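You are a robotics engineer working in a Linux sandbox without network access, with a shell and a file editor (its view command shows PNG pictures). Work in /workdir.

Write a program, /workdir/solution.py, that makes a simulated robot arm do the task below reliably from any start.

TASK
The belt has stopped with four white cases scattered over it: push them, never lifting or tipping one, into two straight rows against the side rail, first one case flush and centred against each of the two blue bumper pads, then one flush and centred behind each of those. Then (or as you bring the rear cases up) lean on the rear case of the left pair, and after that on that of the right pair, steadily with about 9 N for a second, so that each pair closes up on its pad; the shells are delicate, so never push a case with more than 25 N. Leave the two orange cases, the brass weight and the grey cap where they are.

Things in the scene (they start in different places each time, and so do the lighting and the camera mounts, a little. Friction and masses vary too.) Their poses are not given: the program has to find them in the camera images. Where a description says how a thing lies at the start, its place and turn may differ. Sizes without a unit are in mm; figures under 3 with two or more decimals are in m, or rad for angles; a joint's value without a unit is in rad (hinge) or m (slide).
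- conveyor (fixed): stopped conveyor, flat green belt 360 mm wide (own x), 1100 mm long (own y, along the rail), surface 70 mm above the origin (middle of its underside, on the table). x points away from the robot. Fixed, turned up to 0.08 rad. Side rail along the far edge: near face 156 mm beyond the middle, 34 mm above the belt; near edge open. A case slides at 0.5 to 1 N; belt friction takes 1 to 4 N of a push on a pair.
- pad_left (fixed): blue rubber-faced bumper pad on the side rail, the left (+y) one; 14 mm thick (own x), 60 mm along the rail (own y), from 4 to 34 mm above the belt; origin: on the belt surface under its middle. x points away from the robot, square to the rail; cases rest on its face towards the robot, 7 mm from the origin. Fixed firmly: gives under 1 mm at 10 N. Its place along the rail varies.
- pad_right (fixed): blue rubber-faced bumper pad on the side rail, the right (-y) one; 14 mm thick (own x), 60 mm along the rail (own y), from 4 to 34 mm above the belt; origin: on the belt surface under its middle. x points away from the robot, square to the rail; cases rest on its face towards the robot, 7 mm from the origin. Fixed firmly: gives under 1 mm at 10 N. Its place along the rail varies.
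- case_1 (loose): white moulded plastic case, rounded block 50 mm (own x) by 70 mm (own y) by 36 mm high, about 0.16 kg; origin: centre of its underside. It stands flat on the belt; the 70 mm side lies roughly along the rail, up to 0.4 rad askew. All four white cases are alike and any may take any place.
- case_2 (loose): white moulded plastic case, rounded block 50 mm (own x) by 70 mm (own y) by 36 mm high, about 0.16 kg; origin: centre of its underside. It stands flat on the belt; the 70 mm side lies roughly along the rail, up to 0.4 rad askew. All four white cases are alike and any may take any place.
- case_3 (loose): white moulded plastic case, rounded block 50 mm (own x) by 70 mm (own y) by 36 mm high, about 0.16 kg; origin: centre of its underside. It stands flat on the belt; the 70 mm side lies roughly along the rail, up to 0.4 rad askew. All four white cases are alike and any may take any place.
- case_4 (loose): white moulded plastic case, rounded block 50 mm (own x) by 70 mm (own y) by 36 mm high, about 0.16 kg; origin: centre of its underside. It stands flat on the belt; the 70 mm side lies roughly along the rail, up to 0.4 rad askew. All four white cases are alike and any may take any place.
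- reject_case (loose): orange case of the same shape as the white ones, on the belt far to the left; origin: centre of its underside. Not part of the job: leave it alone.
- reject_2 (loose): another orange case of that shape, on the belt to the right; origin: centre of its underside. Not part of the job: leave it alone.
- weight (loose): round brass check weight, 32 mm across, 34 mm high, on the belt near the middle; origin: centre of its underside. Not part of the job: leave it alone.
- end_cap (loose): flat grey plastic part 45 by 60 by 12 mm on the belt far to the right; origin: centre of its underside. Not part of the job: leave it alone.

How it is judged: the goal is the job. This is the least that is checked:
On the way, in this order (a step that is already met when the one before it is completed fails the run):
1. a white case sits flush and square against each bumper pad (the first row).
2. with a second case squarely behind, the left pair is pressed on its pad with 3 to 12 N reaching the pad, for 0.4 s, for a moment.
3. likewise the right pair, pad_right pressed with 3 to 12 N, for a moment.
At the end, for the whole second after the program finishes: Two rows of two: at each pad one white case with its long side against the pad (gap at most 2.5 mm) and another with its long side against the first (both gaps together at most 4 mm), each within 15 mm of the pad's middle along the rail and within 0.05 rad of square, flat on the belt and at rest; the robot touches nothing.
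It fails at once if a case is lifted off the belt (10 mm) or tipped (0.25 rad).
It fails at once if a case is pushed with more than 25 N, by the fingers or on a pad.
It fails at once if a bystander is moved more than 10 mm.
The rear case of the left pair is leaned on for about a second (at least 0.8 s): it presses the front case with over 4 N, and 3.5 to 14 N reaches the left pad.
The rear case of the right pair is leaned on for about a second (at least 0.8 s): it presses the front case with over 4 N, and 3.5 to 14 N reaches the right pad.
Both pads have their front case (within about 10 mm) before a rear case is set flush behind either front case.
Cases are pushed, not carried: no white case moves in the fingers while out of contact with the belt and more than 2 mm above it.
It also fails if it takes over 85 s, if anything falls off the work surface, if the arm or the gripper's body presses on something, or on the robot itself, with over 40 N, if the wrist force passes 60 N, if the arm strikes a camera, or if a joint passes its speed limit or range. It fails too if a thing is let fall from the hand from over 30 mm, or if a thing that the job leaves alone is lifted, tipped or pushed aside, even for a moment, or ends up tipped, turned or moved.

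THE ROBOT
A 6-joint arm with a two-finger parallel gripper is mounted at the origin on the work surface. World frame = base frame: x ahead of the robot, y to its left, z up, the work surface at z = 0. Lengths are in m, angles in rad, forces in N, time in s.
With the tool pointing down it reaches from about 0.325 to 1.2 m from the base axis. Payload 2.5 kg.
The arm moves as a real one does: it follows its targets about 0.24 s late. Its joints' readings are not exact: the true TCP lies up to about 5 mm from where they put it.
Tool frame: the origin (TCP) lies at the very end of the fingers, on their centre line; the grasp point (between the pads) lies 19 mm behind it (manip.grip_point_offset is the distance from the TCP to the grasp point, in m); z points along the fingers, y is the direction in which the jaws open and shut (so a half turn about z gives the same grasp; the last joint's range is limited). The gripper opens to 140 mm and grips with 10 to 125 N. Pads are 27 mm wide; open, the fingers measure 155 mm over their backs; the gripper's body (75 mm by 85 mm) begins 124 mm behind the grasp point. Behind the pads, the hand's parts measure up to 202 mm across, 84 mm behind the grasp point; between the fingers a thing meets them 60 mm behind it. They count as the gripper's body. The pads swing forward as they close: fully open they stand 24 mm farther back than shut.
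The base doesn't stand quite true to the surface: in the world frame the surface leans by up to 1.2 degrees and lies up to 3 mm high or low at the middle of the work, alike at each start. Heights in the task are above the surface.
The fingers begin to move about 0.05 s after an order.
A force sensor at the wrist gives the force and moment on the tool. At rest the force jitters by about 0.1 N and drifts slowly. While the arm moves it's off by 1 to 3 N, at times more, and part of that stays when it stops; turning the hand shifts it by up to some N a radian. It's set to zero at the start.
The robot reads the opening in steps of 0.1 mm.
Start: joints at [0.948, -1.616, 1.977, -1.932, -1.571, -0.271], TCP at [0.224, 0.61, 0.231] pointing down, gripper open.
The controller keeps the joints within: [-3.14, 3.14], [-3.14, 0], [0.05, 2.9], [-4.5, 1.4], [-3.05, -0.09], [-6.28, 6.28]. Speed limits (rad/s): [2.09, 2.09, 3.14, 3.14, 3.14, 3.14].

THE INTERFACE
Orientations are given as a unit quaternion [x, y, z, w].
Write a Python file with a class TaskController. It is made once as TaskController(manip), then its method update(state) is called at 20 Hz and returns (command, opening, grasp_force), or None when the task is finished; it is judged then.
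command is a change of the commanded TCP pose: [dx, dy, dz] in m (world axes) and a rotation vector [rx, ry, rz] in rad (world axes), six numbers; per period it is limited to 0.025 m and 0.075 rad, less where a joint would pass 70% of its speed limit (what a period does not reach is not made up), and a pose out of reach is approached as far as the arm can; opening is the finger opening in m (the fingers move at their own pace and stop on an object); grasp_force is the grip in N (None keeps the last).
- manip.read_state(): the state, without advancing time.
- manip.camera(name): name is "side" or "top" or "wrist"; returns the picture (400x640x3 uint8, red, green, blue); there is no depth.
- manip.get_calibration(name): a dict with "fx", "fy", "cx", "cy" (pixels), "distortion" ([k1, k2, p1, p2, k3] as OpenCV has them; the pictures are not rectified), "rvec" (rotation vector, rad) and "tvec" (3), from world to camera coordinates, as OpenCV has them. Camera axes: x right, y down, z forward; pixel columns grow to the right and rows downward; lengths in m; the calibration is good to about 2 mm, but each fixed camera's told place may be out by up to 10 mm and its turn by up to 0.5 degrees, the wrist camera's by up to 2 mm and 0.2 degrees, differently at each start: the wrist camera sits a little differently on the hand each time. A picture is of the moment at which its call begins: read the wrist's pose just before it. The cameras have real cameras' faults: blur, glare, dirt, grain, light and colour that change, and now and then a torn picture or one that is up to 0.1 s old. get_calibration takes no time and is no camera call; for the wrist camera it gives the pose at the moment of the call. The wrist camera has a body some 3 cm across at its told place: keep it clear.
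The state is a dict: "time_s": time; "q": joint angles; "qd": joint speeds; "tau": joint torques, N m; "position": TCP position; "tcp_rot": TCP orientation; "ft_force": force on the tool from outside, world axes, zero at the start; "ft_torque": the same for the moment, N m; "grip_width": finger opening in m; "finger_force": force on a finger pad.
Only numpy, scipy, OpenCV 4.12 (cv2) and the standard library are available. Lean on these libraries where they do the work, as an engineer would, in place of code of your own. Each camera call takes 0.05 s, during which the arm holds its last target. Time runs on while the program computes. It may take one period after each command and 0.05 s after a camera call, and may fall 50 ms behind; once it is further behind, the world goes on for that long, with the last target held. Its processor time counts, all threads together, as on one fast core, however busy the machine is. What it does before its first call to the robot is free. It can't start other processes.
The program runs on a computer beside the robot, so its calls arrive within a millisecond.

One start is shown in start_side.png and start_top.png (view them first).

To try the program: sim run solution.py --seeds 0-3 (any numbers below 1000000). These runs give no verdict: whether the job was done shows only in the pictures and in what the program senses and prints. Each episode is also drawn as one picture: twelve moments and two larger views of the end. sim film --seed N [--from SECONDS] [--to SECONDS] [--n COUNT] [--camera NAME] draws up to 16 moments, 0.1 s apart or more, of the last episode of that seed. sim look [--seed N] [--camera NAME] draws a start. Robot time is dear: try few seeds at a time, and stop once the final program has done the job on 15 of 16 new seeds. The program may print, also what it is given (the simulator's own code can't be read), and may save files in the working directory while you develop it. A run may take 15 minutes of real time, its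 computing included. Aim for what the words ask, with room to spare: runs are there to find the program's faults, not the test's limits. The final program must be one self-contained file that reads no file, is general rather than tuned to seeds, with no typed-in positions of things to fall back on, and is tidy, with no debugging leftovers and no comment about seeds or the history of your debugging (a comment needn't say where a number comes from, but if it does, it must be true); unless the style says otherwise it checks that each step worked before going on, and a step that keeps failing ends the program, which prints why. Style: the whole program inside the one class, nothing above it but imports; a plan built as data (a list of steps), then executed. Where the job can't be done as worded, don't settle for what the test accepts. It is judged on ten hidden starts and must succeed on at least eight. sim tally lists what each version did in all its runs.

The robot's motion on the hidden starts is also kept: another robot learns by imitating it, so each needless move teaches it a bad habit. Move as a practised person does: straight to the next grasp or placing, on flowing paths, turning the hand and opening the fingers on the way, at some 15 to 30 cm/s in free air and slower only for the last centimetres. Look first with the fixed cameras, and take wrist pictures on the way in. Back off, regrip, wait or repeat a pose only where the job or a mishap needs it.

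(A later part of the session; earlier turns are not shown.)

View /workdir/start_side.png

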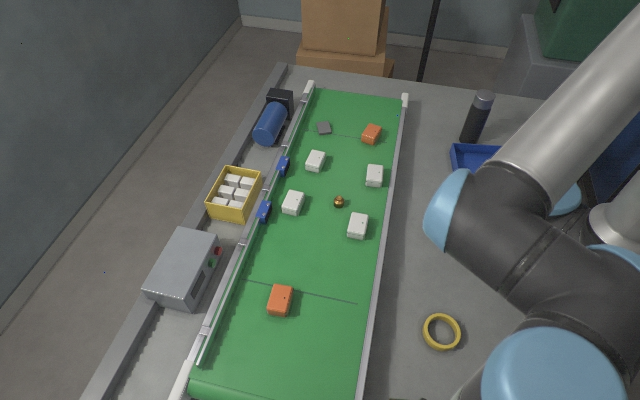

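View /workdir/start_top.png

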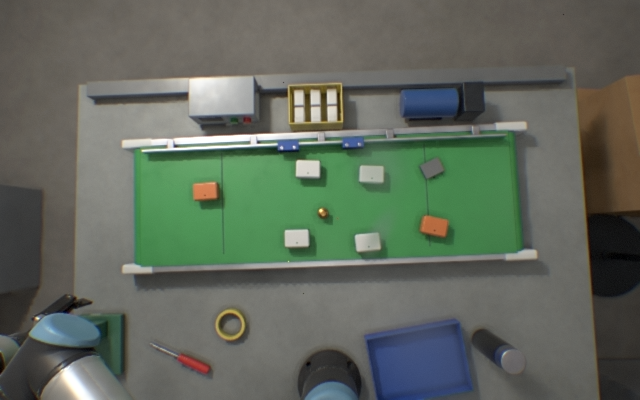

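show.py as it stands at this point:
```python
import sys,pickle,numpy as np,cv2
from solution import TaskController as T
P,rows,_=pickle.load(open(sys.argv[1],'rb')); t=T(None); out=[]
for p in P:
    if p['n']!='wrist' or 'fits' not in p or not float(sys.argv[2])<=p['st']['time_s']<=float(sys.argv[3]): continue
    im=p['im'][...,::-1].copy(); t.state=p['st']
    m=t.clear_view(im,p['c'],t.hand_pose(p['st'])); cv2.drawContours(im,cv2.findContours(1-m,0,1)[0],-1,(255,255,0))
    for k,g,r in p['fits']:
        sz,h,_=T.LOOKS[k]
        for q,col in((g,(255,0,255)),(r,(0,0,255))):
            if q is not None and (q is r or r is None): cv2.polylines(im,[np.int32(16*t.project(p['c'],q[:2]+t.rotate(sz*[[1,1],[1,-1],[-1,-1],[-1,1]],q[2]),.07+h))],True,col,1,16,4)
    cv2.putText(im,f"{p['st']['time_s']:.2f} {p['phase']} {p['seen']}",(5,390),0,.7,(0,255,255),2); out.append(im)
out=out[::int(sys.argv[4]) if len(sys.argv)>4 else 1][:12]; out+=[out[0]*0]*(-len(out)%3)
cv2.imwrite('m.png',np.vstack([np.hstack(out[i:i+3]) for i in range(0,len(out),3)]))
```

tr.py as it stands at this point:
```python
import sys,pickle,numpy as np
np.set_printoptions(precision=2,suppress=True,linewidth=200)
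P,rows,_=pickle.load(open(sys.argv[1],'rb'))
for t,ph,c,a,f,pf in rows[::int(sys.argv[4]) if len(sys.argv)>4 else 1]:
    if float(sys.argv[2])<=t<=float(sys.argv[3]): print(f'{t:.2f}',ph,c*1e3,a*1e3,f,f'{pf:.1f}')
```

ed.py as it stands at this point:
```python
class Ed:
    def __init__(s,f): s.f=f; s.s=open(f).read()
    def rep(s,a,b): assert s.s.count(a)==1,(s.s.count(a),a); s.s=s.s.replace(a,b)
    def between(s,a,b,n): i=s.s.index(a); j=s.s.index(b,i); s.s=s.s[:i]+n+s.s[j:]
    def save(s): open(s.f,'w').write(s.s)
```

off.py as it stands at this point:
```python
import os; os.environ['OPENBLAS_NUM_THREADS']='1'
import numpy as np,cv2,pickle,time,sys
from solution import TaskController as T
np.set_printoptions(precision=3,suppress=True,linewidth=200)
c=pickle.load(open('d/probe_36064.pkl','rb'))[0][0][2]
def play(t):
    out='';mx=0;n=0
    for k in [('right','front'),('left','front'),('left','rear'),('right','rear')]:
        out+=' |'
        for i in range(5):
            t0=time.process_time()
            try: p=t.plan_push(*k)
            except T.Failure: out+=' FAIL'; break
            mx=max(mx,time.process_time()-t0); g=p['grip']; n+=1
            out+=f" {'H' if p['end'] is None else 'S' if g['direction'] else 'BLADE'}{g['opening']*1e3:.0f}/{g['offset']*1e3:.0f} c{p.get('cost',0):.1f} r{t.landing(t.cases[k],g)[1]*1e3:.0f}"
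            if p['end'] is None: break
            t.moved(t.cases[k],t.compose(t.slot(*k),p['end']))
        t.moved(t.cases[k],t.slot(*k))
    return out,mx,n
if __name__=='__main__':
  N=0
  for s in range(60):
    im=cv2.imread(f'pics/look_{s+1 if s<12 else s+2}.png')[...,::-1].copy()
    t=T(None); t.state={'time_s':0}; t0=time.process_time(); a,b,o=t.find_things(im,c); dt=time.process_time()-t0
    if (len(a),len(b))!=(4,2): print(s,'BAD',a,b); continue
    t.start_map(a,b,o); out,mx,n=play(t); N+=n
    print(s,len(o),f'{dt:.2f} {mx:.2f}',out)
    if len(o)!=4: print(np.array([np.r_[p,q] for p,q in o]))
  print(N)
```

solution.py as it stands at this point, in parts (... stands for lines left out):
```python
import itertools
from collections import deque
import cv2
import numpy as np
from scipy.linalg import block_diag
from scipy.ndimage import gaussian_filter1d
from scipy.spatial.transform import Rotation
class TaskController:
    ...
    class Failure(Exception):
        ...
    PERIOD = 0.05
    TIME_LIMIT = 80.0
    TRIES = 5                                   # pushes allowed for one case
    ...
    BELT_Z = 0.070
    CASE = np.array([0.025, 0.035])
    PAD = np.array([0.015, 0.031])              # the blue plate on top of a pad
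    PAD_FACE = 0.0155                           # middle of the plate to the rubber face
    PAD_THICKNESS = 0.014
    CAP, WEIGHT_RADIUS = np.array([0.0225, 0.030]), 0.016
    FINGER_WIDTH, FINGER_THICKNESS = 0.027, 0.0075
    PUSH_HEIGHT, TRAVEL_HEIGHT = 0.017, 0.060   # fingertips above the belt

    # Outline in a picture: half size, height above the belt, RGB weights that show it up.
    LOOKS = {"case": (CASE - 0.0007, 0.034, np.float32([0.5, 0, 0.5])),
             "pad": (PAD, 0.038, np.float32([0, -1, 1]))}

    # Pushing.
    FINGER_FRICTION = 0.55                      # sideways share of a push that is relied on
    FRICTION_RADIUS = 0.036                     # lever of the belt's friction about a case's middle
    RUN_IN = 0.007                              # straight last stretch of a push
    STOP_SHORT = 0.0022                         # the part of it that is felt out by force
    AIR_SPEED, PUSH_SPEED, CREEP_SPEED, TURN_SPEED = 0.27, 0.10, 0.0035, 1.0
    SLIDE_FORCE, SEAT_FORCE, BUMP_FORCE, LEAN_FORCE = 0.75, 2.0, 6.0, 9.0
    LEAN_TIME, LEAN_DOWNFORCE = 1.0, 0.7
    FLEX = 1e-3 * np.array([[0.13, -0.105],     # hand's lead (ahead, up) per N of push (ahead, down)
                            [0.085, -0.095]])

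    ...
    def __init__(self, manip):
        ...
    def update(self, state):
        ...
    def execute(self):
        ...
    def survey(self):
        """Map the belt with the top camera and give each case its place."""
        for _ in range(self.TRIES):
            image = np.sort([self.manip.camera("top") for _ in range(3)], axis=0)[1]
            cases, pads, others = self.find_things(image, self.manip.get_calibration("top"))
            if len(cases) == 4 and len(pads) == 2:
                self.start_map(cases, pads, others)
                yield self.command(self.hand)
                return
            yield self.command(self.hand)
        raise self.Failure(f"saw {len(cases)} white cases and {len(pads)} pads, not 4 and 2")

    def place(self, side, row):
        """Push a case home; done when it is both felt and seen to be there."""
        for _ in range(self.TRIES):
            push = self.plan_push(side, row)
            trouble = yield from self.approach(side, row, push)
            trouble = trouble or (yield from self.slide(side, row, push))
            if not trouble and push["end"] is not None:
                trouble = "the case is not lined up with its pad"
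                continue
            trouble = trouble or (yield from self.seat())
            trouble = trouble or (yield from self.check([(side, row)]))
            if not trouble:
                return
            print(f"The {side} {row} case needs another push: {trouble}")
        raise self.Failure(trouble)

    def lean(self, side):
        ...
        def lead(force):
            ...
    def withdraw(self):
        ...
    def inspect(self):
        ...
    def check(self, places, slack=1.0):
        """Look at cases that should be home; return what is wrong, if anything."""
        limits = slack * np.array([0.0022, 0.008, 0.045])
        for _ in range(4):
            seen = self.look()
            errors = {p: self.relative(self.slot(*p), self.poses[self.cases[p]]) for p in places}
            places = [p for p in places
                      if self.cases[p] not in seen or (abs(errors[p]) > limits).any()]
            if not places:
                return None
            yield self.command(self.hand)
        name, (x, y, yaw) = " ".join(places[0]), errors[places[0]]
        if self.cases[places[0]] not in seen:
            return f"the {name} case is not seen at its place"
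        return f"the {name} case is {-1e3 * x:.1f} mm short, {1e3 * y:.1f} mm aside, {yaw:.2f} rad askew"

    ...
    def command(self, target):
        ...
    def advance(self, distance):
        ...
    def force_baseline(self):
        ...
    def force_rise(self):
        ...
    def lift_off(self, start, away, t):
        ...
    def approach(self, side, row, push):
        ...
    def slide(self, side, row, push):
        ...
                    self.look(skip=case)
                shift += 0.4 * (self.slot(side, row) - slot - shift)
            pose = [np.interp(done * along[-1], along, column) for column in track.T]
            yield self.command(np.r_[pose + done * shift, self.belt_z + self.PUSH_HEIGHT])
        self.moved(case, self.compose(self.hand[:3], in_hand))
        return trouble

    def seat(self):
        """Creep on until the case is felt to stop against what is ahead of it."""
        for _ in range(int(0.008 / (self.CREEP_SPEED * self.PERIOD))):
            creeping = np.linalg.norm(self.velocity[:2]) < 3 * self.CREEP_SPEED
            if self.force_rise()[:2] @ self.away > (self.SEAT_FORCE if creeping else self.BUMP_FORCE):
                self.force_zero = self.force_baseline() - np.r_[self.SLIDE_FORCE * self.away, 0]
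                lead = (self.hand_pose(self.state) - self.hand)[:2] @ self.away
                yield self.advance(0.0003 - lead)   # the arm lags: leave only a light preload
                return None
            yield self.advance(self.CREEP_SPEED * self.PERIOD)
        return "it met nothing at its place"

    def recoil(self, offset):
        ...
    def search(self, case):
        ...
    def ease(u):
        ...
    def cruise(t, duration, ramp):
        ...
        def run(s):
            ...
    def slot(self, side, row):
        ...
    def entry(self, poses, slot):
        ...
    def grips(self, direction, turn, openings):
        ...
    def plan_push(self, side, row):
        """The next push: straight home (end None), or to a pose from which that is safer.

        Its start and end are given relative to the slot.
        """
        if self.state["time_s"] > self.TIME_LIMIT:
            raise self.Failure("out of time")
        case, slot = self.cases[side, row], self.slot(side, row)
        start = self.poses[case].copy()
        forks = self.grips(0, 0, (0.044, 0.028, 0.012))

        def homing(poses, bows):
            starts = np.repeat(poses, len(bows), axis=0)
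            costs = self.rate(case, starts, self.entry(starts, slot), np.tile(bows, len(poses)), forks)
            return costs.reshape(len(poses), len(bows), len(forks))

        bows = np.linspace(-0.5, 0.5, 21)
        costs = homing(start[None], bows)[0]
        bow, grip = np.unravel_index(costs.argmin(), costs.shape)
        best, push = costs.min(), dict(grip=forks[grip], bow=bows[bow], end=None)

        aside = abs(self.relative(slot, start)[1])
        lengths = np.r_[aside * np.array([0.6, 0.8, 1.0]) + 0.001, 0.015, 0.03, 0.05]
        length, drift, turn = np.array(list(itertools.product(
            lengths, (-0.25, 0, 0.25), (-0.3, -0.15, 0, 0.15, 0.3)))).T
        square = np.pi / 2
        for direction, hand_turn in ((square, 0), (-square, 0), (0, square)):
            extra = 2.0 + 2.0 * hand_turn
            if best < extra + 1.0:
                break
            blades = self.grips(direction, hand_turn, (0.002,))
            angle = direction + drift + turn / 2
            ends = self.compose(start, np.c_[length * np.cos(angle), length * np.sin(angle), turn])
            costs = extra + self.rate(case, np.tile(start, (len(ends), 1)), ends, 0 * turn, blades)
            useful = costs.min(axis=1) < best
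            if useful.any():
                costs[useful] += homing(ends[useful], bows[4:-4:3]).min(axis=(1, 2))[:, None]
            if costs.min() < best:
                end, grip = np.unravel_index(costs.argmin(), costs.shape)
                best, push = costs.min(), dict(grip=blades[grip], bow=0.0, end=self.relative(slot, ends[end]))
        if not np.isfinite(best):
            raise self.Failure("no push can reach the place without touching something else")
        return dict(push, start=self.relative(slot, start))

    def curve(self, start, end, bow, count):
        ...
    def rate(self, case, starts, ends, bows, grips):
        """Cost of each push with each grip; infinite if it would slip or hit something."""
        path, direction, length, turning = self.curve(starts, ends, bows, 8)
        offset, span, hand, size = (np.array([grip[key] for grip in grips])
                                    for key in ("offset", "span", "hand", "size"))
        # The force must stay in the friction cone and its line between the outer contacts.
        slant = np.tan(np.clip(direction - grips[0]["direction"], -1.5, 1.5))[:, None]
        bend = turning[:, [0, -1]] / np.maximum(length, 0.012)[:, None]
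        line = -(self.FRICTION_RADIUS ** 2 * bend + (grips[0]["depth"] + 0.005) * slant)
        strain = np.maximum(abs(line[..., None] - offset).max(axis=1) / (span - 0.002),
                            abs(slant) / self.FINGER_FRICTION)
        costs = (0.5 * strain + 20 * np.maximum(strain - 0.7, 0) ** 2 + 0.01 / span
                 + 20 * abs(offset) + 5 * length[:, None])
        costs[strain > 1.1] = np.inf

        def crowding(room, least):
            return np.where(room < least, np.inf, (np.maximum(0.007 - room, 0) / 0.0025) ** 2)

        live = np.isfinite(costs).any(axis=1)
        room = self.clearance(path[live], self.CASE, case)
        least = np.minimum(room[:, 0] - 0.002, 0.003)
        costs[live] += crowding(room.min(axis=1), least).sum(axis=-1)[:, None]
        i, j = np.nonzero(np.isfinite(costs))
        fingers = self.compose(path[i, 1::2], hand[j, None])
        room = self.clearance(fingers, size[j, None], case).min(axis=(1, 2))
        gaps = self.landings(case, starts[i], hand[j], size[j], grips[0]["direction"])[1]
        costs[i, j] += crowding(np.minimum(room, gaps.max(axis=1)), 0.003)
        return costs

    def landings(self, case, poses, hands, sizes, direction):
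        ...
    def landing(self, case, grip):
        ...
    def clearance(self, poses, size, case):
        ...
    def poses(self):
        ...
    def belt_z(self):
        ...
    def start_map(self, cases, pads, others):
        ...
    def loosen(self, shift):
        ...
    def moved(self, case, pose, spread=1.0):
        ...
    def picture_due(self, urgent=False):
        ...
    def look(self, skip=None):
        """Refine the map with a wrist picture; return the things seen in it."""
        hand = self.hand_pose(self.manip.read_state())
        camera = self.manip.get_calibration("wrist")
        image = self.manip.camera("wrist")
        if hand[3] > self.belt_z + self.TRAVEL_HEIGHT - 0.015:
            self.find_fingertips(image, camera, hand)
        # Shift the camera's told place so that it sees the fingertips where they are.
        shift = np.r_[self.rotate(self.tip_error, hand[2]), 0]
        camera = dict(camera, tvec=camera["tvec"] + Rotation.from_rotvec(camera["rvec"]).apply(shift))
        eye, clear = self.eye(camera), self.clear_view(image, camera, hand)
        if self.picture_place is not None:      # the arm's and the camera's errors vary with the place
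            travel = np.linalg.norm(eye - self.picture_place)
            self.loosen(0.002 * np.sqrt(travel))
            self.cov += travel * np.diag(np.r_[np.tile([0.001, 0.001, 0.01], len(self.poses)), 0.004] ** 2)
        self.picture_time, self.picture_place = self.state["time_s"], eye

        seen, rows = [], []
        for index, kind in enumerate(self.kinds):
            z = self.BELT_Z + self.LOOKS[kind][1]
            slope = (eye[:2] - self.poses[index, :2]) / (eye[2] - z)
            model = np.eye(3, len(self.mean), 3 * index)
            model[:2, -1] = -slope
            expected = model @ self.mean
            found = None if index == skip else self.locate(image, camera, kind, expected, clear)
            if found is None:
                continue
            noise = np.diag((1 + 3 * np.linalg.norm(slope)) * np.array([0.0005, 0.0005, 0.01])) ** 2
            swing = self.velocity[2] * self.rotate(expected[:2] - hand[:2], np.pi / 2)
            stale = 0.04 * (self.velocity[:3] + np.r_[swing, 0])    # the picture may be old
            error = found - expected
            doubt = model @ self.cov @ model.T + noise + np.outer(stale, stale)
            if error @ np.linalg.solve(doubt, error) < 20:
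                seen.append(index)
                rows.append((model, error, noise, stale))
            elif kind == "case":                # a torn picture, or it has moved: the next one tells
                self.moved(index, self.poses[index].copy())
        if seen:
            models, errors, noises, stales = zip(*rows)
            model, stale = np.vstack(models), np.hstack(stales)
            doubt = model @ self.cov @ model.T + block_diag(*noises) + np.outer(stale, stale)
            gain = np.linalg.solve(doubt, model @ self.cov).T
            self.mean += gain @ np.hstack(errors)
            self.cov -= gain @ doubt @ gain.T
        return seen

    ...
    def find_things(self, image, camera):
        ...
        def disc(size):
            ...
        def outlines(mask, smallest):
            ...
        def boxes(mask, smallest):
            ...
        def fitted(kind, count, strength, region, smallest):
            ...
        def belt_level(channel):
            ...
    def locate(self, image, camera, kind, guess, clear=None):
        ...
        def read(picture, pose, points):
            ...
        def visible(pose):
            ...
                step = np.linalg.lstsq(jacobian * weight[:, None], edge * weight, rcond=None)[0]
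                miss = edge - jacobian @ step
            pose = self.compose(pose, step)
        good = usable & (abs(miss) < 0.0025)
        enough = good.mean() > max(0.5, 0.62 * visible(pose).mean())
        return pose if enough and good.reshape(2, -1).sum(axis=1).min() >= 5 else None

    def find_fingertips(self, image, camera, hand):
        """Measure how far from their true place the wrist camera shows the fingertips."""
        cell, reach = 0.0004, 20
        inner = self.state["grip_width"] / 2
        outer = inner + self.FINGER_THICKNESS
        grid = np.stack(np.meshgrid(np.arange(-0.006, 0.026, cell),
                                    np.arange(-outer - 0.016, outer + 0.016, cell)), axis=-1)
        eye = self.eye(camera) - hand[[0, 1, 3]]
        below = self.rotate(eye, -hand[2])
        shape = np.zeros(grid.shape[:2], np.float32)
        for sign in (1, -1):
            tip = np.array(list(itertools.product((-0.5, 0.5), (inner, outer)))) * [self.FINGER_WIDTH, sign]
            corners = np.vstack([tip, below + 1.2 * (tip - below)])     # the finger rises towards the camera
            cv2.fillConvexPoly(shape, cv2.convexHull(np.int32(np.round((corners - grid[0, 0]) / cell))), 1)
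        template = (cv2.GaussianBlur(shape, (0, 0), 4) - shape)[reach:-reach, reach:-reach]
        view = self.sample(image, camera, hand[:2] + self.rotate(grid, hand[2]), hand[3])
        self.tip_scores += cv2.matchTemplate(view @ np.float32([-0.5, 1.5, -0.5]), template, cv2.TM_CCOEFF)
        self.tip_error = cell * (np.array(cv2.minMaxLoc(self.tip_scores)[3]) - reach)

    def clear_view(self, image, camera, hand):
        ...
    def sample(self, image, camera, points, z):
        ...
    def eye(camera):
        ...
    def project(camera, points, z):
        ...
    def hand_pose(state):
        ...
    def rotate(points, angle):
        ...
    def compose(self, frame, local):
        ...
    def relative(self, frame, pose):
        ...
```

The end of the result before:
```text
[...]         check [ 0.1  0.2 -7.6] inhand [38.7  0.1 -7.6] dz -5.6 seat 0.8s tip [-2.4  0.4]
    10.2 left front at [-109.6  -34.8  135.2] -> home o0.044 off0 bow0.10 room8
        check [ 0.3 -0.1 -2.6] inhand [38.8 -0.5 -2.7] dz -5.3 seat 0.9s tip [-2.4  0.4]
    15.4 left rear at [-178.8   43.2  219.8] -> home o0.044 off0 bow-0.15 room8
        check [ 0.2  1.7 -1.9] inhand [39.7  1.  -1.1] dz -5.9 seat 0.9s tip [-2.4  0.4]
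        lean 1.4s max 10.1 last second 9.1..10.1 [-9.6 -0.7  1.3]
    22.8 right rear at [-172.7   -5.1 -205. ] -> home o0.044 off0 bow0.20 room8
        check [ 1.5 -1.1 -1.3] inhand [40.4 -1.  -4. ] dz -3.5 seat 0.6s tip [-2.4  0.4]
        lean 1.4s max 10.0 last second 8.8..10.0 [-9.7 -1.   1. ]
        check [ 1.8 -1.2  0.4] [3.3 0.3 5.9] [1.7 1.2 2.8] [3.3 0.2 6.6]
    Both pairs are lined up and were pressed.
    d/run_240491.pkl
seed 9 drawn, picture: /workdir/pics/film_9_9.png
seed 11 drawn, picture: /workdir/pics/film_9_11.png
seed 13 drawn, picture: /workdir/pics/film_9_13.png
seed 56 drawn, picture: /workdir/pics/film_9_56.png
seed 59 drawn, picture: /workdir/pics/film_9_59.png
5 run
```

```bash
cd /workdir; cat > rp.py <<'E'
import pickle,glob,numpy as np,cv2
from solution import TaskController as T
np.set_printoptions(precision=1,suppress=True,linewidth=200)
t=T(None)
runs={f:pickle.load(open(f,'rb')) for f in sorted(glob.glob('d/run_*.pkl'))}
for ch,h in(([0,-1,1],.038),([-1,0,1],.038),([-.7,-.3,1],.038),([-.7,-.3,1],.036)):
  T.LOOKS['pad']=(T.PAD,h,np.float32(ch)); print(ch,h)
  for f,(P,rows,_) in runs.items():
    D=[]
    for p in P:
        if 'fits' not in p or len(p['fits'])<6: continue
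        for k,g,r in p['fits'][4:]:
            if r is None: continue
            r=t.locate(p['im'],p['c'],k,g)
            for _,_,c in p['fits'][:4]:
                if c is not None and r is not None and np.linalg.norm((c-r)[:2])<.045: D.append(np.r_[(t.eye(p['c'])[:2]-r[:2])/(t.eye(p['c'])[2]-.105),1e3*np.linalg.norm((c-r)[:2]),1e3*t.relative(r,c)[1]])
    D=np.array(D); print(f,len(D),np.polyfit(D[:,0],D[:,2],1),np.polyfit(D[:,1],D[:,3],1),D[:,2].min().round(1),D[:,2].max().round(1))
E
python3 rp.py; python3 show.py d/run_678937.pkl 8.5 12.2; cp m.png m1.png; python3 show.py d/run_687057.pkl 26 40; cp m.png m2.png;python3 show.py d/run_240491.pkl 27.5 40; python3 -c "
import cv2,numpy as np
cv2.imwrite('m.png',np.vstack([cv2.imread(f) for f in ('m1.png','m2.png','m.png')]))"; python3 tr.py d/run_678937.pkl 9.2 12.3 2
```

View /workdir/m.png

```text
[0, -1, 1] 0.038
d/run_115718.pkl 28 [ 2.4 39.7] [ 0.7 -0.6] 38.6 41.2
d/run_240491.pkl 24 [ 4.4 38.9] [-1.   0.4] 35.4 39.3
d/run_536064.pkl 26 [ 3.1 40. ] [-2.4  0.1] 37.9 40.8
d/run_569282.pkl 31 [ 1.6 39.9] [0.  0.7] 37.8 41.4
d/run_678937.pkl 42 [ 3.8 40.4] [ 1.6 -2.2] 37.7 42.0
d/run_687057.pkl 25 [ 4.5 40.3] [-1.2  0.6] 38.1 41.0
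d/run_904239.pkl 27 [ 3.8 40. ] [0.5 0. ] 37.4 43.9
[-1, 0, 1] 0.038
d/run_115718.pkl 28 [ 2.3 39.7] [ 0.6 -0.7] 38.6 41.3
d/run_240491.pkl 24 [ 4.3 38.9] [-1.3  0.3] 35.5 39.3
d/run_536064.pkl 26 [ 2.9 40.1] [-2.4  0.1] 38.0 40.8
d/run_569282.pkl 31 [ 1.1 39.8] [0.2 0.7] 38.0 41.5
d/run_678937.pkl 42 [ 3.5 40.4] [ 1.6 -2.3] 37.8 42.0
d/run_687057.pkl 25 [ 4.3 40.3] [-1.5  0.6] 38.1 41.1
d/run_904239.pkl 27 [ 3.7 40.1] [ 0.5 -0. ] 37.5 43.9
[-0.7, -0.3, 1] 0.038
d/run_115718.pkl 28 [ 2.3 39.7] [ 0.7 -0.7] 38.7 41.3
d/run_240491.pkl 24 [ 4.3 38.9] [-1.2  0.4] 35.4 39.3
d/run_536064.pkl 26 [ 3.  40.1] [-2.4  0.1] 38.0 40.8
d/run_569282.pkl 31 [ 1.2 39.9] [0.1 0.7] 37.9 41.5
d/run_678937.pkl 42 [ 3.6 40.4] [ 1.6 -2.3] 37.8 42.0
d/run_687057.pkl 25 [ 4.3 40.3] [-1.5  0.6] 38.1 41.1
d/run_904239.pkl 27 [ 3.7 40.1] [ 0.5 -0. ] 37.4 43.9
[-0.7, -0.3, 1] 0.036
d/run_115718.pkl 28 [ 0.6 39.9] [ 2.7 -0.7] 39.2 41.7
d/run_240491.pkl 24 [ 2.4 39. ] [1.1 0.3] 36.0 39.5
d/run_536064.pkl 26 [ 1.3 40.1] [-0.4  0.1] 38.5 40.9
d/run_569282.pkl 31 [-0.6 39.9] [2.  0.7] 38.4 41.6
d/run_678937.pkl 42 [ 1.6 40.4] [ 3.5 -2.2] 38.3 42.1
d/run_687057.pkl 25 [ 2.5 40.3] [0.7 0.6] 38.7 41.1
d/run_904239.pkl 26 [ 2.3 40. ] [0.6 0.1] 38.0 41.7
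9.23 approach [518.22  25.19 199.38 117.04] [524.9   14.41 188.96 125.2 ] [-3.46 -0.06  0.14] 0.0
9.38 approach [518.19  25.42 199.26 106.9 ] [520.41  21.62 196.26 123.35] [-2.65 -0.59  0.23] 0.0
9.48 approach [518.18  25.48 199.23  95.82] [519.34  23.57 198.06 119.71] [-2.71 -1.23  1.1 ] 0.0
9.58 approach [518.18  25.5  199.23  86.78] [518.85  24.56 198.78 112.79] [-3.28 -1.2   0.65] 0.0
9.68 approach [518.18  25.5  199.22  82.19] [518.59  25.04 199.05 103.86] [-2.47 -1.64  0.24] 0.0
9.78 slide [518.49  25.56 199.22  81.9 ] [518.37  25.29 199.15  94.96] [-2.12 -1.63 -0.  ] -0.8
9.88 slide [520.56  25.98 199.22  81.9 ] [518.19  25.43 199.18  88.37] [-2.33 -0.71 -0.15] -0.8
9.98 slide [525.46  26.97 199.22  81.9 ] [518.41  25.56 199.2   84.8 ] [-3.06 -1.19 -0.13] 0.0
10.08 slide [532.54  30.24 186.03  81.9 ] [519.75  25.84 199.2   83.14] [-3.36 -1.05  0.07] 0.3
10.18 slide [541.23  34.27 168.58  81.9 ] [522.93  26.66 197.85  82.38] [-3.42 -1.57 -0.15] 0.4
10.28 slide [550.28  38.28 150.56  81.9 ] [528.15  28.58 190.98  82.15] [-3.88 -1.36  0.85] 0.8
10.43 slide [559.41  41.98 132.53  82.72] [538.98  33.16 171.87  82.08] [-3.32 -1.23 -0.06] 0.2
10.53 slide [568.61  45.56 114.5   82.72] [545.73  36.12 159.11  82.17] [-4.02 -1.1   0.15] 0.9
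10.63 slide [577.88  48.96  96.46  83.  ] [553.08  39.25 144.64  82.41] [-3.45 -1.48 -1.34] 0.4
10.78 slide [587.2   52.19  78.43  83.  ] [564.89  43.91 121.72  82.68] [-3.31 -0.89 -0.76] 0.2
10.88 slide [596.52  55.26  60.51  83.  ] [572.06  46.68 107.62  82.8 ] [-3.87 -1.46  0.11] 0.8
11.03 slide [604.81  57.82  44.84  83.11] [584.35  51.02  83.82  82.98] [-3.1  -0.66  0.03] -0.0
11.13 slide [610.77  59.4   34.84  83.11] [591.52  53.45  70.12  83.03] [-4.28 -1.13  0.38] 1.2
11.23 slide [614.    59.48  34.88  83.11] [598.55  55.71  56.74  83.1 ] [-3.78 -1.6   0.9 ] 0.7
11.33 slide [614.87  59.5   34.9   83.11] [604.93  57.51  46.04  83.19] [-3.7  -0.57  0.72] 0.6
11.43 seat [615.07  59.51  34.9   83.11] [609.64  58.55  40.07  83.16] [-4.15 -1.26  0.61] 1.0
11.53 seat [615.42  59.52  34.9   83.11] [612.43  59.06  37.2   83.13] [-4.09 -0.77  0.05] 1.0
11.63 seat [615.77  59.54  34.9   83.11] [613.79  59.26  35.86  83.09] [-8.95 -2.65  4.25] 5.9
11.73 check [614.36  59.49  34.9   83.11] [614.27  59.16  35.16  83.03] [-16.5   -5.38  10.86] 13.3
11.93 check [614.36  59.49  34.9   83.11] [614.26  59.1   34.7   83.07] [-12.69  -5.94   7.39] 9.5
12.13 approach [613.78  59.47  34.9   83.11] [614.1   59.2   34.69  83.  ] [-8.27 -4.57  2.53] 0.0
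12.23 approach [610.43  59.35  34.9   83.11] [614.06  59.23  34.72  82.99] [-7.62 -3.75  1.43] 0.0
```

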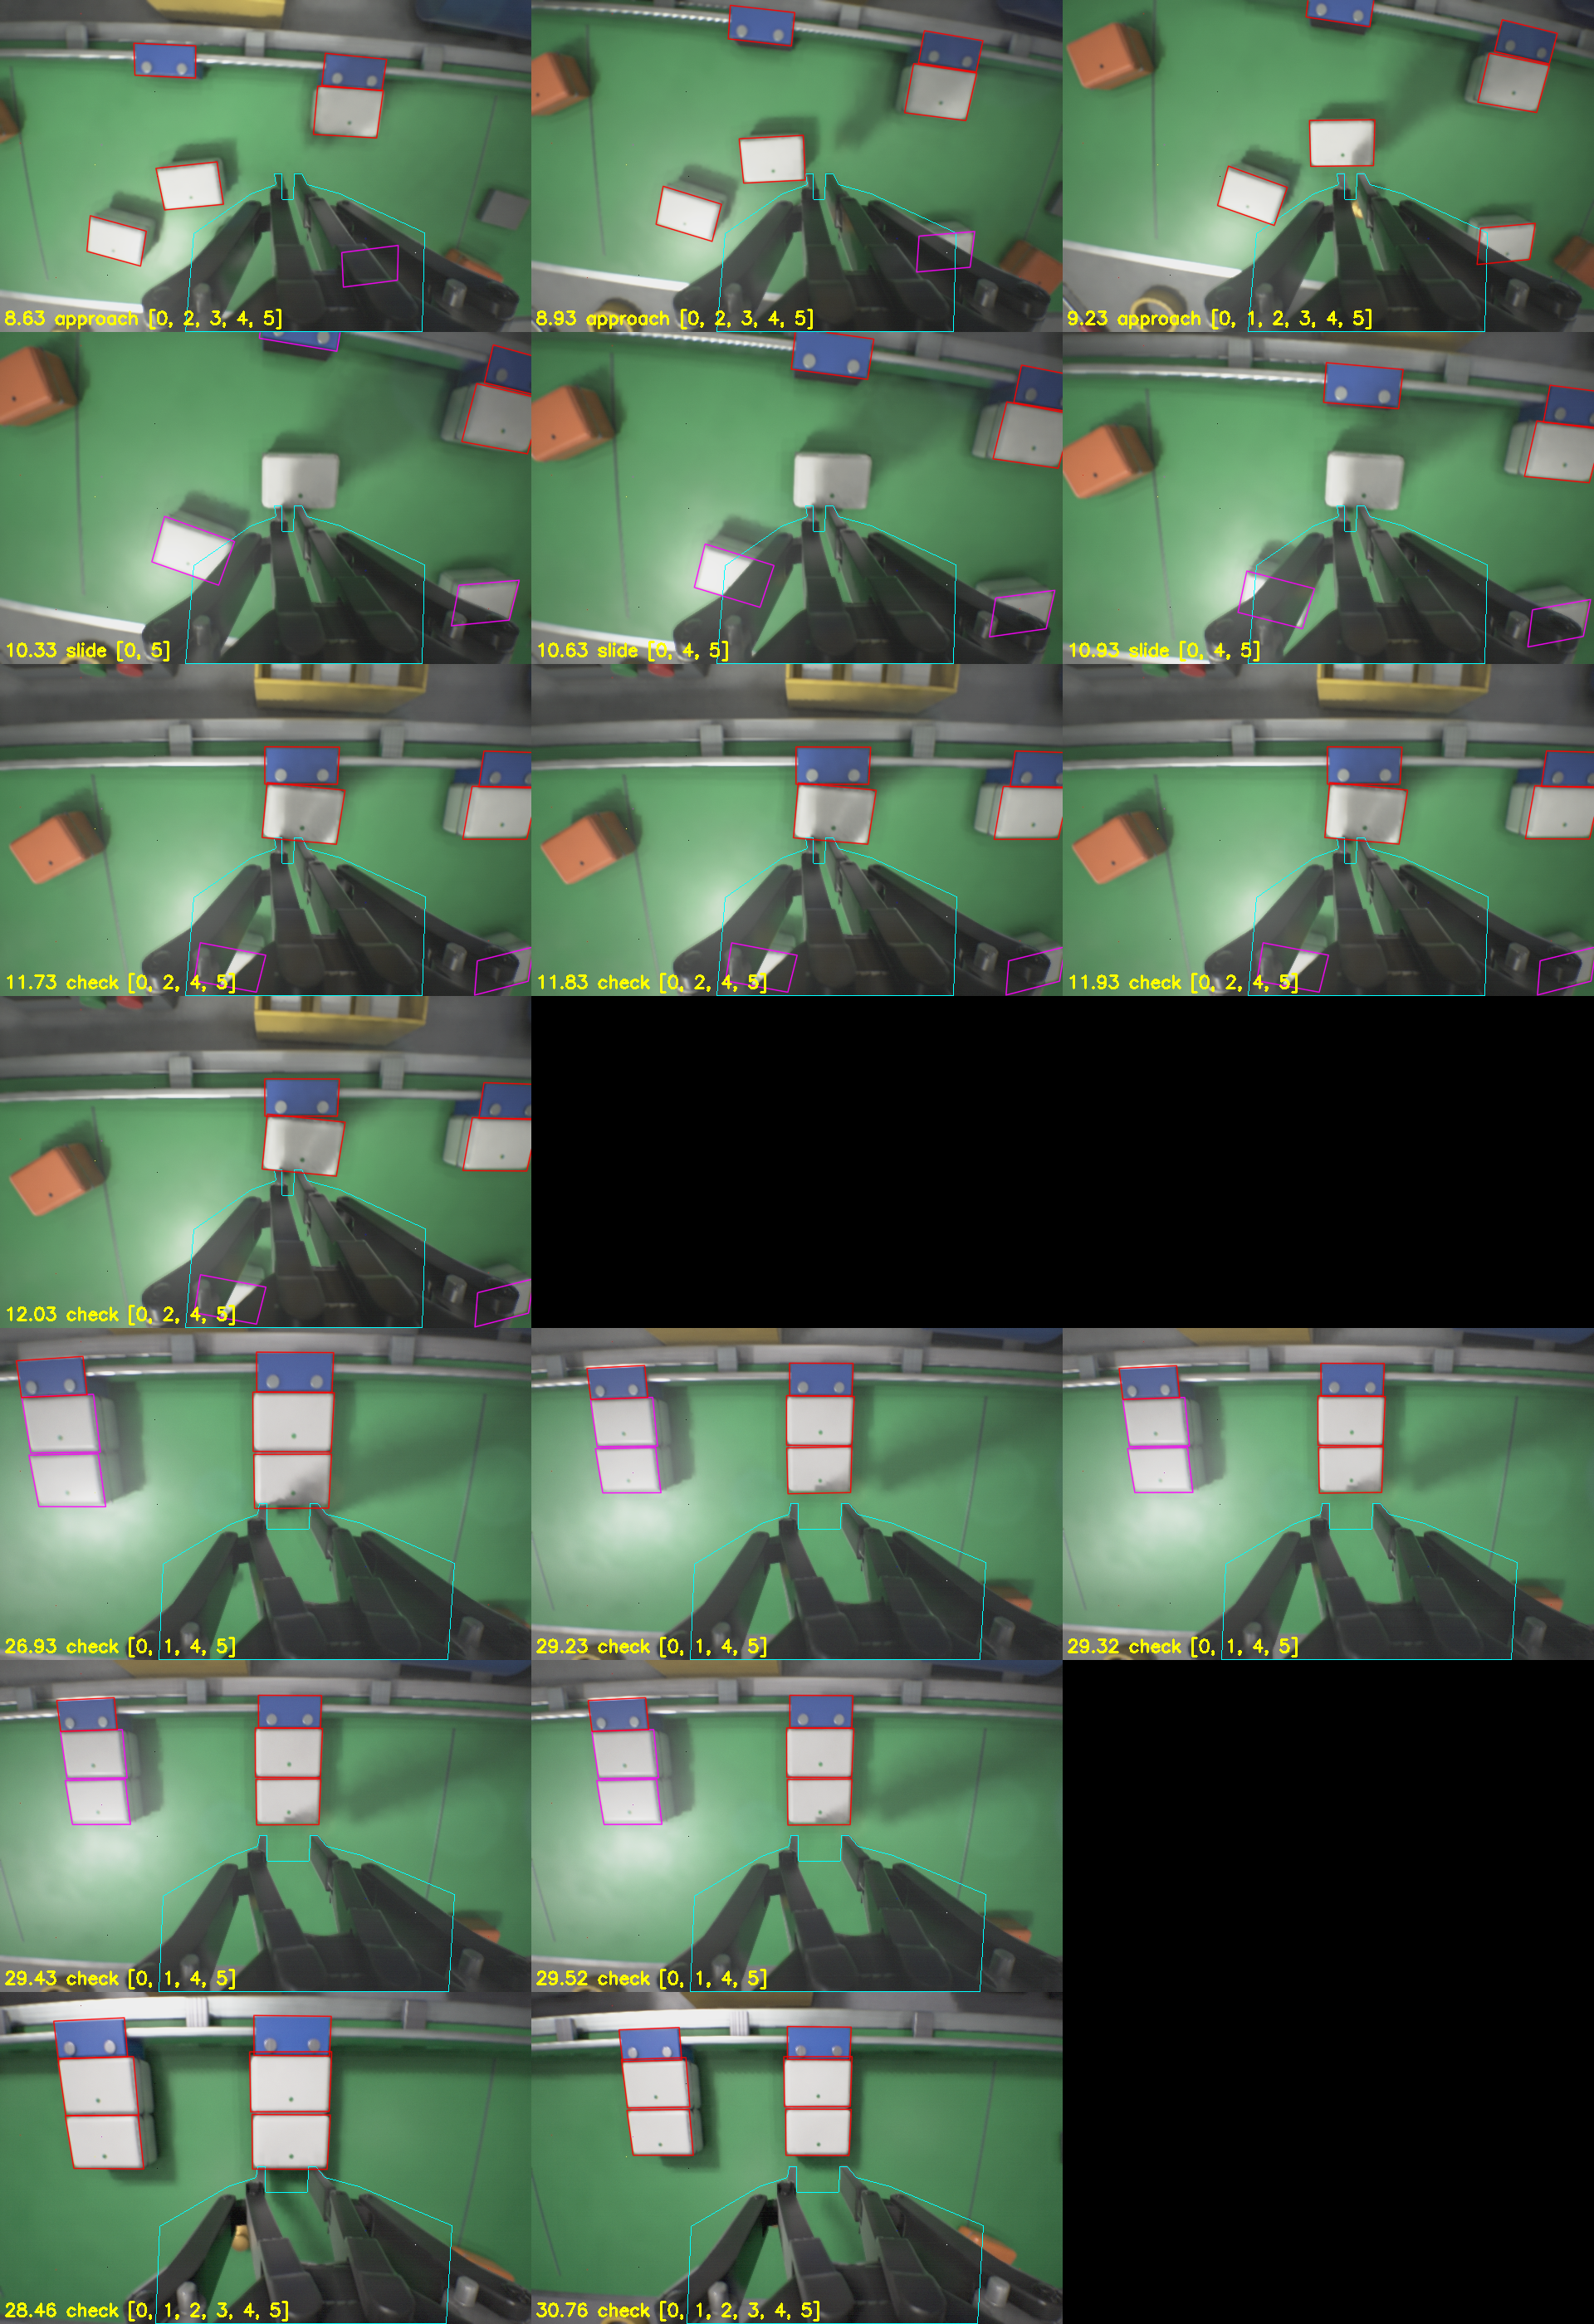

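```bash
cd /workdir; cat > age.py <<'E'
import pickle,glob,numpy as np,sys
from solution import TaskController as T
np.set_printoptions(precision=1,suppress=True,linewidth=200)
t=T(None)
for f in sorted(glob.glob('d/run_*.pkl'))[1:]:
    P=[p for p in pickle.load(open(f,'rb'))[0] if 'fits' in p]; A=[]
    M=np.median([p['mean'] for p in P if p['phase']=='check'],0)
    for p in P:
        h=t.hand_pose(p['st']); eye=t.eye(p['c']); a=[]
        for i,(k,g,r) in zip((4,5),p['fits'][-2:]):
            if r is None: continue
            m=M[3*i:3*i+2]; e=r[:2]-m+(eye[:2]-m)/(eye[2]-.108)*M[-1]; v=p['v'][:2]+p['v'][2]*t.rotate(m-h[:2],np.pi/2)
            if np.linalg.norm(v)>.06: a.append(e@v/(v@v))
            if '904239' in f and p['st']['time_s']<15.1 and i==5: print('  ',round(p['st']['time_s'],1),p['phase'],e*1e3,v*1e3,(p['mean']-M)[[15,16,-1]]*1e3)
        if a: A.append(round(np.mean(a)*1e3))
    print(f,A)
E
python3 age.py
```

```text
d/run_240491.pkl [-3, -7, 23, 12, 46, 37, 6, 3, 4, 3, 3, -2, 0, 0, 0]
d/run_536064.pkl [-4, -11, -8, 0, 1, 1, 1, -2, 0, 1, 2, 65]
d/run_569282.pkl [-6, -3, -2, 41, 1, 4, 4, -11, 0, 1, 0, 38, 2, -1, 3, -2, 4, 10, 16, -5, -2, -2]
d/run_678937.pkl [-6, -6, -5, -5, -5, 1, -1, 4, 4, 3, 41, 1, -5, 35, 2, -1, -2]
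d/run_687057.pkl [-6, -6, -6, -6, -4, -4, -1, 0, -3, 0, 1, 1, 2, -2, 38, 4, -3, -3]
   5.1 slide [0.5 2.4] [61.5 34.8] [-0.9  1.9 -0.4]
   5.4 slide [-0.1  2.1] [66.6 25.2] [-0.6  1.6 -0. ]
   5.7 slide [2.6 2.6] [77.9 16.1] [-0.2  1.9 -0.2]
   7.0 check [-0.3  1.6] [1.3 0. ] [-0.4  1.6  0. ]
   7.6 approach [-0.4  1.4] [-2.6  5.7] [-0.4  1.5 -0.1]
   7.9 approach [-0.3  1.1] [-40.8 123. ] [-0.3  1.4 -0.2]
   8.2 approach [-0.2  0.7] [-64.7 229.9] [-0.2  1.4 -0.3]
   8.5 approach [-0.3  0.2] [-56.3 246.2] [-0.3  1.2 -0.2]
   8.8 approach [ 0.4 -0.1] [-43.6 250. ] [-0.1  1.1  0.2]
   9.1 approach [-0.3  7.2] [-24.7 187.7] [ 0.6  0.5 -4.2]
   11.4 approach [0.5 0. ] [1.5 1.2] [ 0.8 -0.6 -3. ]
   11.7 approach [0.5 0.1] [-34.8 -53.7] [ 0.9 -0.6 -2.2]
   12.0 approach [0.5 0.1] [-58.9 -90.6] [ 0.8 -0.6 -1.3]
   12.3 approach [1.2 0.5] [-21.9 -36.5] [ 0.9 -0.4 -0.8]
   13.6 slide [ 4.2 -0.8] [ 79.6 -21.1] [ 1.6 -0.5 -2.7]
   13.9 slide [ 0.2 -0.3] [ 82.6 -22.4] [ 1.4 -0.6 -1.8]
   15.0 check [ 0.3 -0.6] [ 1.3 -0.1] [ 0.6 -0.6 -0.9]
d/run_904239.pkl [23, 8, 40, 4, 1, -1, -3, 38, -6, 1, 52, 3, -4, 68, 2, -1]
```

```bash
cd /workdir; python3 - <<'E'
from ed import Ed
e=Ed('solution.py')
e.rep("STOP_SHORT = 0.0022","STOP_SHORT = 0.0026")
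e.rep("(PAD, 0.038,","(PAD, 0.037,")
e.rep("self.seat())","self.seat(self.cases[side, row]))")
e.rep('''    def seat(self):
        """Creep on until the case is felt to stop against what is ahead of it."""
''','''    def seat(self, case):
        """Creep on until the case is felt to stop against what is ahead of it."""
        start = self.hand.copy()
''')
e.rep('''                lead = (self.hand_pose(self.state) - self.hand)[:2] @ self.away
''','''                touch = self.hand_pose(self.state)
                self.moved(case, self.poses[case] + (touch - start)[:3])
                lead = (touch - self.hand)[:2] @ self.away
''')
e.rep("        limits = slack * np.array([0.0022, 0.008, 0.045])\n","        low, high = slack * np.array([[-0.0025, -0.008, -0.04], [0.005, 0.008, 0.04]])\n")
e.rep("(abs(errors[p]) > limits).any()","((errors[p] < low) | (errors[p] > high)).any()")
e.rep('''            found = None if index == skip else self.locate(image, camera, kind, expected, clear)
            if found is None:
                continue
''','''            found = self.locate(image, camera, kind, expected, clear)
            if found is None:
                if kind == "case" and self.looks_white(image, camera, expected, clear):
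                    seen.append(index)
                continue
''')
e.rep('''        for index, kind in enumerate(self.kinds):
''','''        for index, kind in enumerate(self.kinds):
            if index == skip:
                continue
''')
e.rep("            stale = 0.04 * (self.velocity[:3] + np.r_[swing, 0])    # the picture may be old","            stale = self.PICTURE_AGE * (self.velocity[:3] + np.r_[swing, 0])")
e.rep("\n\n    # Pushing.","\n    PICTURE_AGE = 0.04                          # typical of the pictures that come late\n\n    # Pushing.")
e.rep("        if seen:\n            models","        if rows:\n            models")
e.rep("model, stale = np.vstack(models), np.hstack(stales)","model, error, stale = np.vstack(models), np.hstack(errors), np.hstack(stales)")
e.rep("            gain = np.linalg","""            if stale @ np.linalg.solve(doubt, error) > 0.5:
                return []                       # everything trails the hand's motion: an old picture
            gain = np.linalg""")
e.rep("gain @ np.hstack(errors)","gain @ error")
e.rep("    def find_fingertips(",'''    def looks_white(self, image, camera, pose, clear):
        """Whether no belt shows where a case should be, for when glare hides its edges."""
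        size, height, _ = self.LOOKS["case"]
        grid = np.stack(np.meshgrid(*np.linspace(0.004 - size, size - 0.004, 9).T), axis=-1)
        points = pose[:2] + self.rotate(grid, pose[2])
        visible = self.sample(clear, camera, points, self.BELT_Z + height) > 0
        red, green, blue = self.sample(image, camera, points, self.BELT_Z + height)[visible].T
        return visible.mean() > 0.6 and np.mean(np.minimum(red, blue) > 0.8 * green) > 0.95

    def find_fingertips(''')
e.rep('''        forks = self.grips(0, 0, (0.044, 0.028, 0.012))
''','''        # On the straight run in, the fingers must stand well to both sides of the case's middle.
        forks = [grip for grip in self.grips(0, 0, (0.044, 0.028, 0.012))
                 if grip["span"] - abs(grip["offset"]) > 0.012]
''')
e.rep("((square, 0), (-square, 0), (0, square))","((square, 0), (-square, 0), (0, 0), (0, square))")
e.rep("(span - 0.002)","(span - 0.003)")
e.rep('''            image = np.sort([self.manip.camera("top") for _ in range(3)], axis=0)[1]
''','''            image = np.sort([self.manip.camera("top") for _ in range(3)], axis=0)[1]    # median
''')
e.save()
e=Ed('off.py'); e.rep("for s in range(60):","for s in range(200):"); e.rep("f'pics/look_{s+1 if s<12 else s+2}.png'","f'pics/look_{s+1 if s<12 else s+2}.png' if s<60 else f'd/t{s}.png'"); e.rep(" c{p.get('cost',0):.1f}",""); e.rep("else 'BLADE'","else 'BLADE' if g['hand'][2] else 'PRE'"); e.save()
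E
for s in $(seq 60 199); do f=$(sim look --seed $s --camera top | cut -d' ' -f2); cp $f d/t$s.png; done; python3 off.py > off.txt; grep -v '^[0-9]* 4 ' off.txt; echo; grep -E 'FAIL|BLADE|PRE|H12|r[34]|S[^|]*S' off.txt
```

```text
24 5 0.11 0.02  | S2/0 r8 H44/0 r8 | H44/0 r8 | H44/0 r8 | H28/-8 r8
[[ 0.621  0.528  0.     0.018  0.018]
 [ 0.627  0.409  0.349  0.033  0.043]
 [ 0.481 -0.031  0.     0.018  0.018]
 [ 0.409 -0.279 -0.405  0.031  0.044]
 [ 0.512 -0.382 -0.588  0.027  0.036]]
72 3 0.18 0.00  | H44/0 r8 | H44/0 r8 | H44/0 r8 | H44/0 r8
[[ 0.558  0.325  0.124  0.032  0.043]
 [ 0.485 -0.034  0.     0.018  0.018]
 [ 0.406 -0.359 -0.197  0.032  0.045]]
89 5 0.15 0.00  | H44/0 r8 | H44/0 r8 | H44/0 r8 | H44/0 r8
[[ 0.527  0.449 -0.197  0.03   0.041]
 [ 0.473  0.021  0.     0.018  0.018]
 [ 0.428 -0.249  0.165  0.032  0.044]
 [ 0.516  0.396 -0.322  0.025  0.018]
 [ 0.566 -0.402 -0.381  0.027  0.036]]
99 5 0.19 0.02  | S2/0 r8 H44/0 r8 | H44/0 r4 | H44/0 r8 | H44/0 r8
[[ 0.506  0.339 -0.464  0.031  0.043]
 [ 0.491  0.038  0.     0.018  0.018]
 [ 0.489 -0.296 -0.1    0.031  0.043]
 [ 0.361  0.42   0.     0.022  0.038]
 [ 0.61  -0.364 -0.091  0.028  0.036]]
158 5 0.09 0.01  | H44/0 r8 | H44/0 r8 | H44/0 r8 | S2/0 r8 H44/0 r8
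[[ 0.604  0.409  0.381  0.031  0.041]
 [ 0.524  0.05   0.     0.018  0.018]
 [ 0.471 -0.29   0.245  0.031  0.044]
 [ 0.369  0.449  0.     0.02   0.035]
 [ 0.59  -0.395 -0.322  0.027  0.036]]
960

13 4 0.16 0.03  | H44/0 r7 | H44/0 r4 | H44/0 r8 | H44/0 r8
44 4 0.12 0.00  | H44/0 r8 | H44/0 r4 | H44/0 r8 | H44/0 r8
46 4 0.10 0.02  | H12/0 r4 | H44/0 r8 | H44/0 r8 | H44/0 r8
56 4 0.10 0.00  | H44/0 r8 | H12/0 r6 | H44/0 r8 | H44/0 r8
97 4 0.14 0.01  | H44/0 r4 | H44/0 r8 | H44/0 r8 | H44/0 r8
99 5 0.19 0.02  | S2/0 r8 H44/0 r8 | H44/0 r4 | H44/0 r8 | H44/0 r8
101 4 0.10 0.00  | H44/0 r4 | H44/0 r8 | H44/0 r8 | H44/0 r8
126 4 0.09 0.00  | H44/0 r8 | H44/0 r4 | H44/0 r8 | H44/0 r8
156 4 0.09 0.01  | S2/8 r8 H44/0 r8 | H44/0 r4 | H44/0 r8 | H44/0 r8
177 4 0.10 0.01  | S2/-8 r8 H44/0 r8 | S2/8 r8 H28/0 r8 | FAIL | H44/0 r8
```

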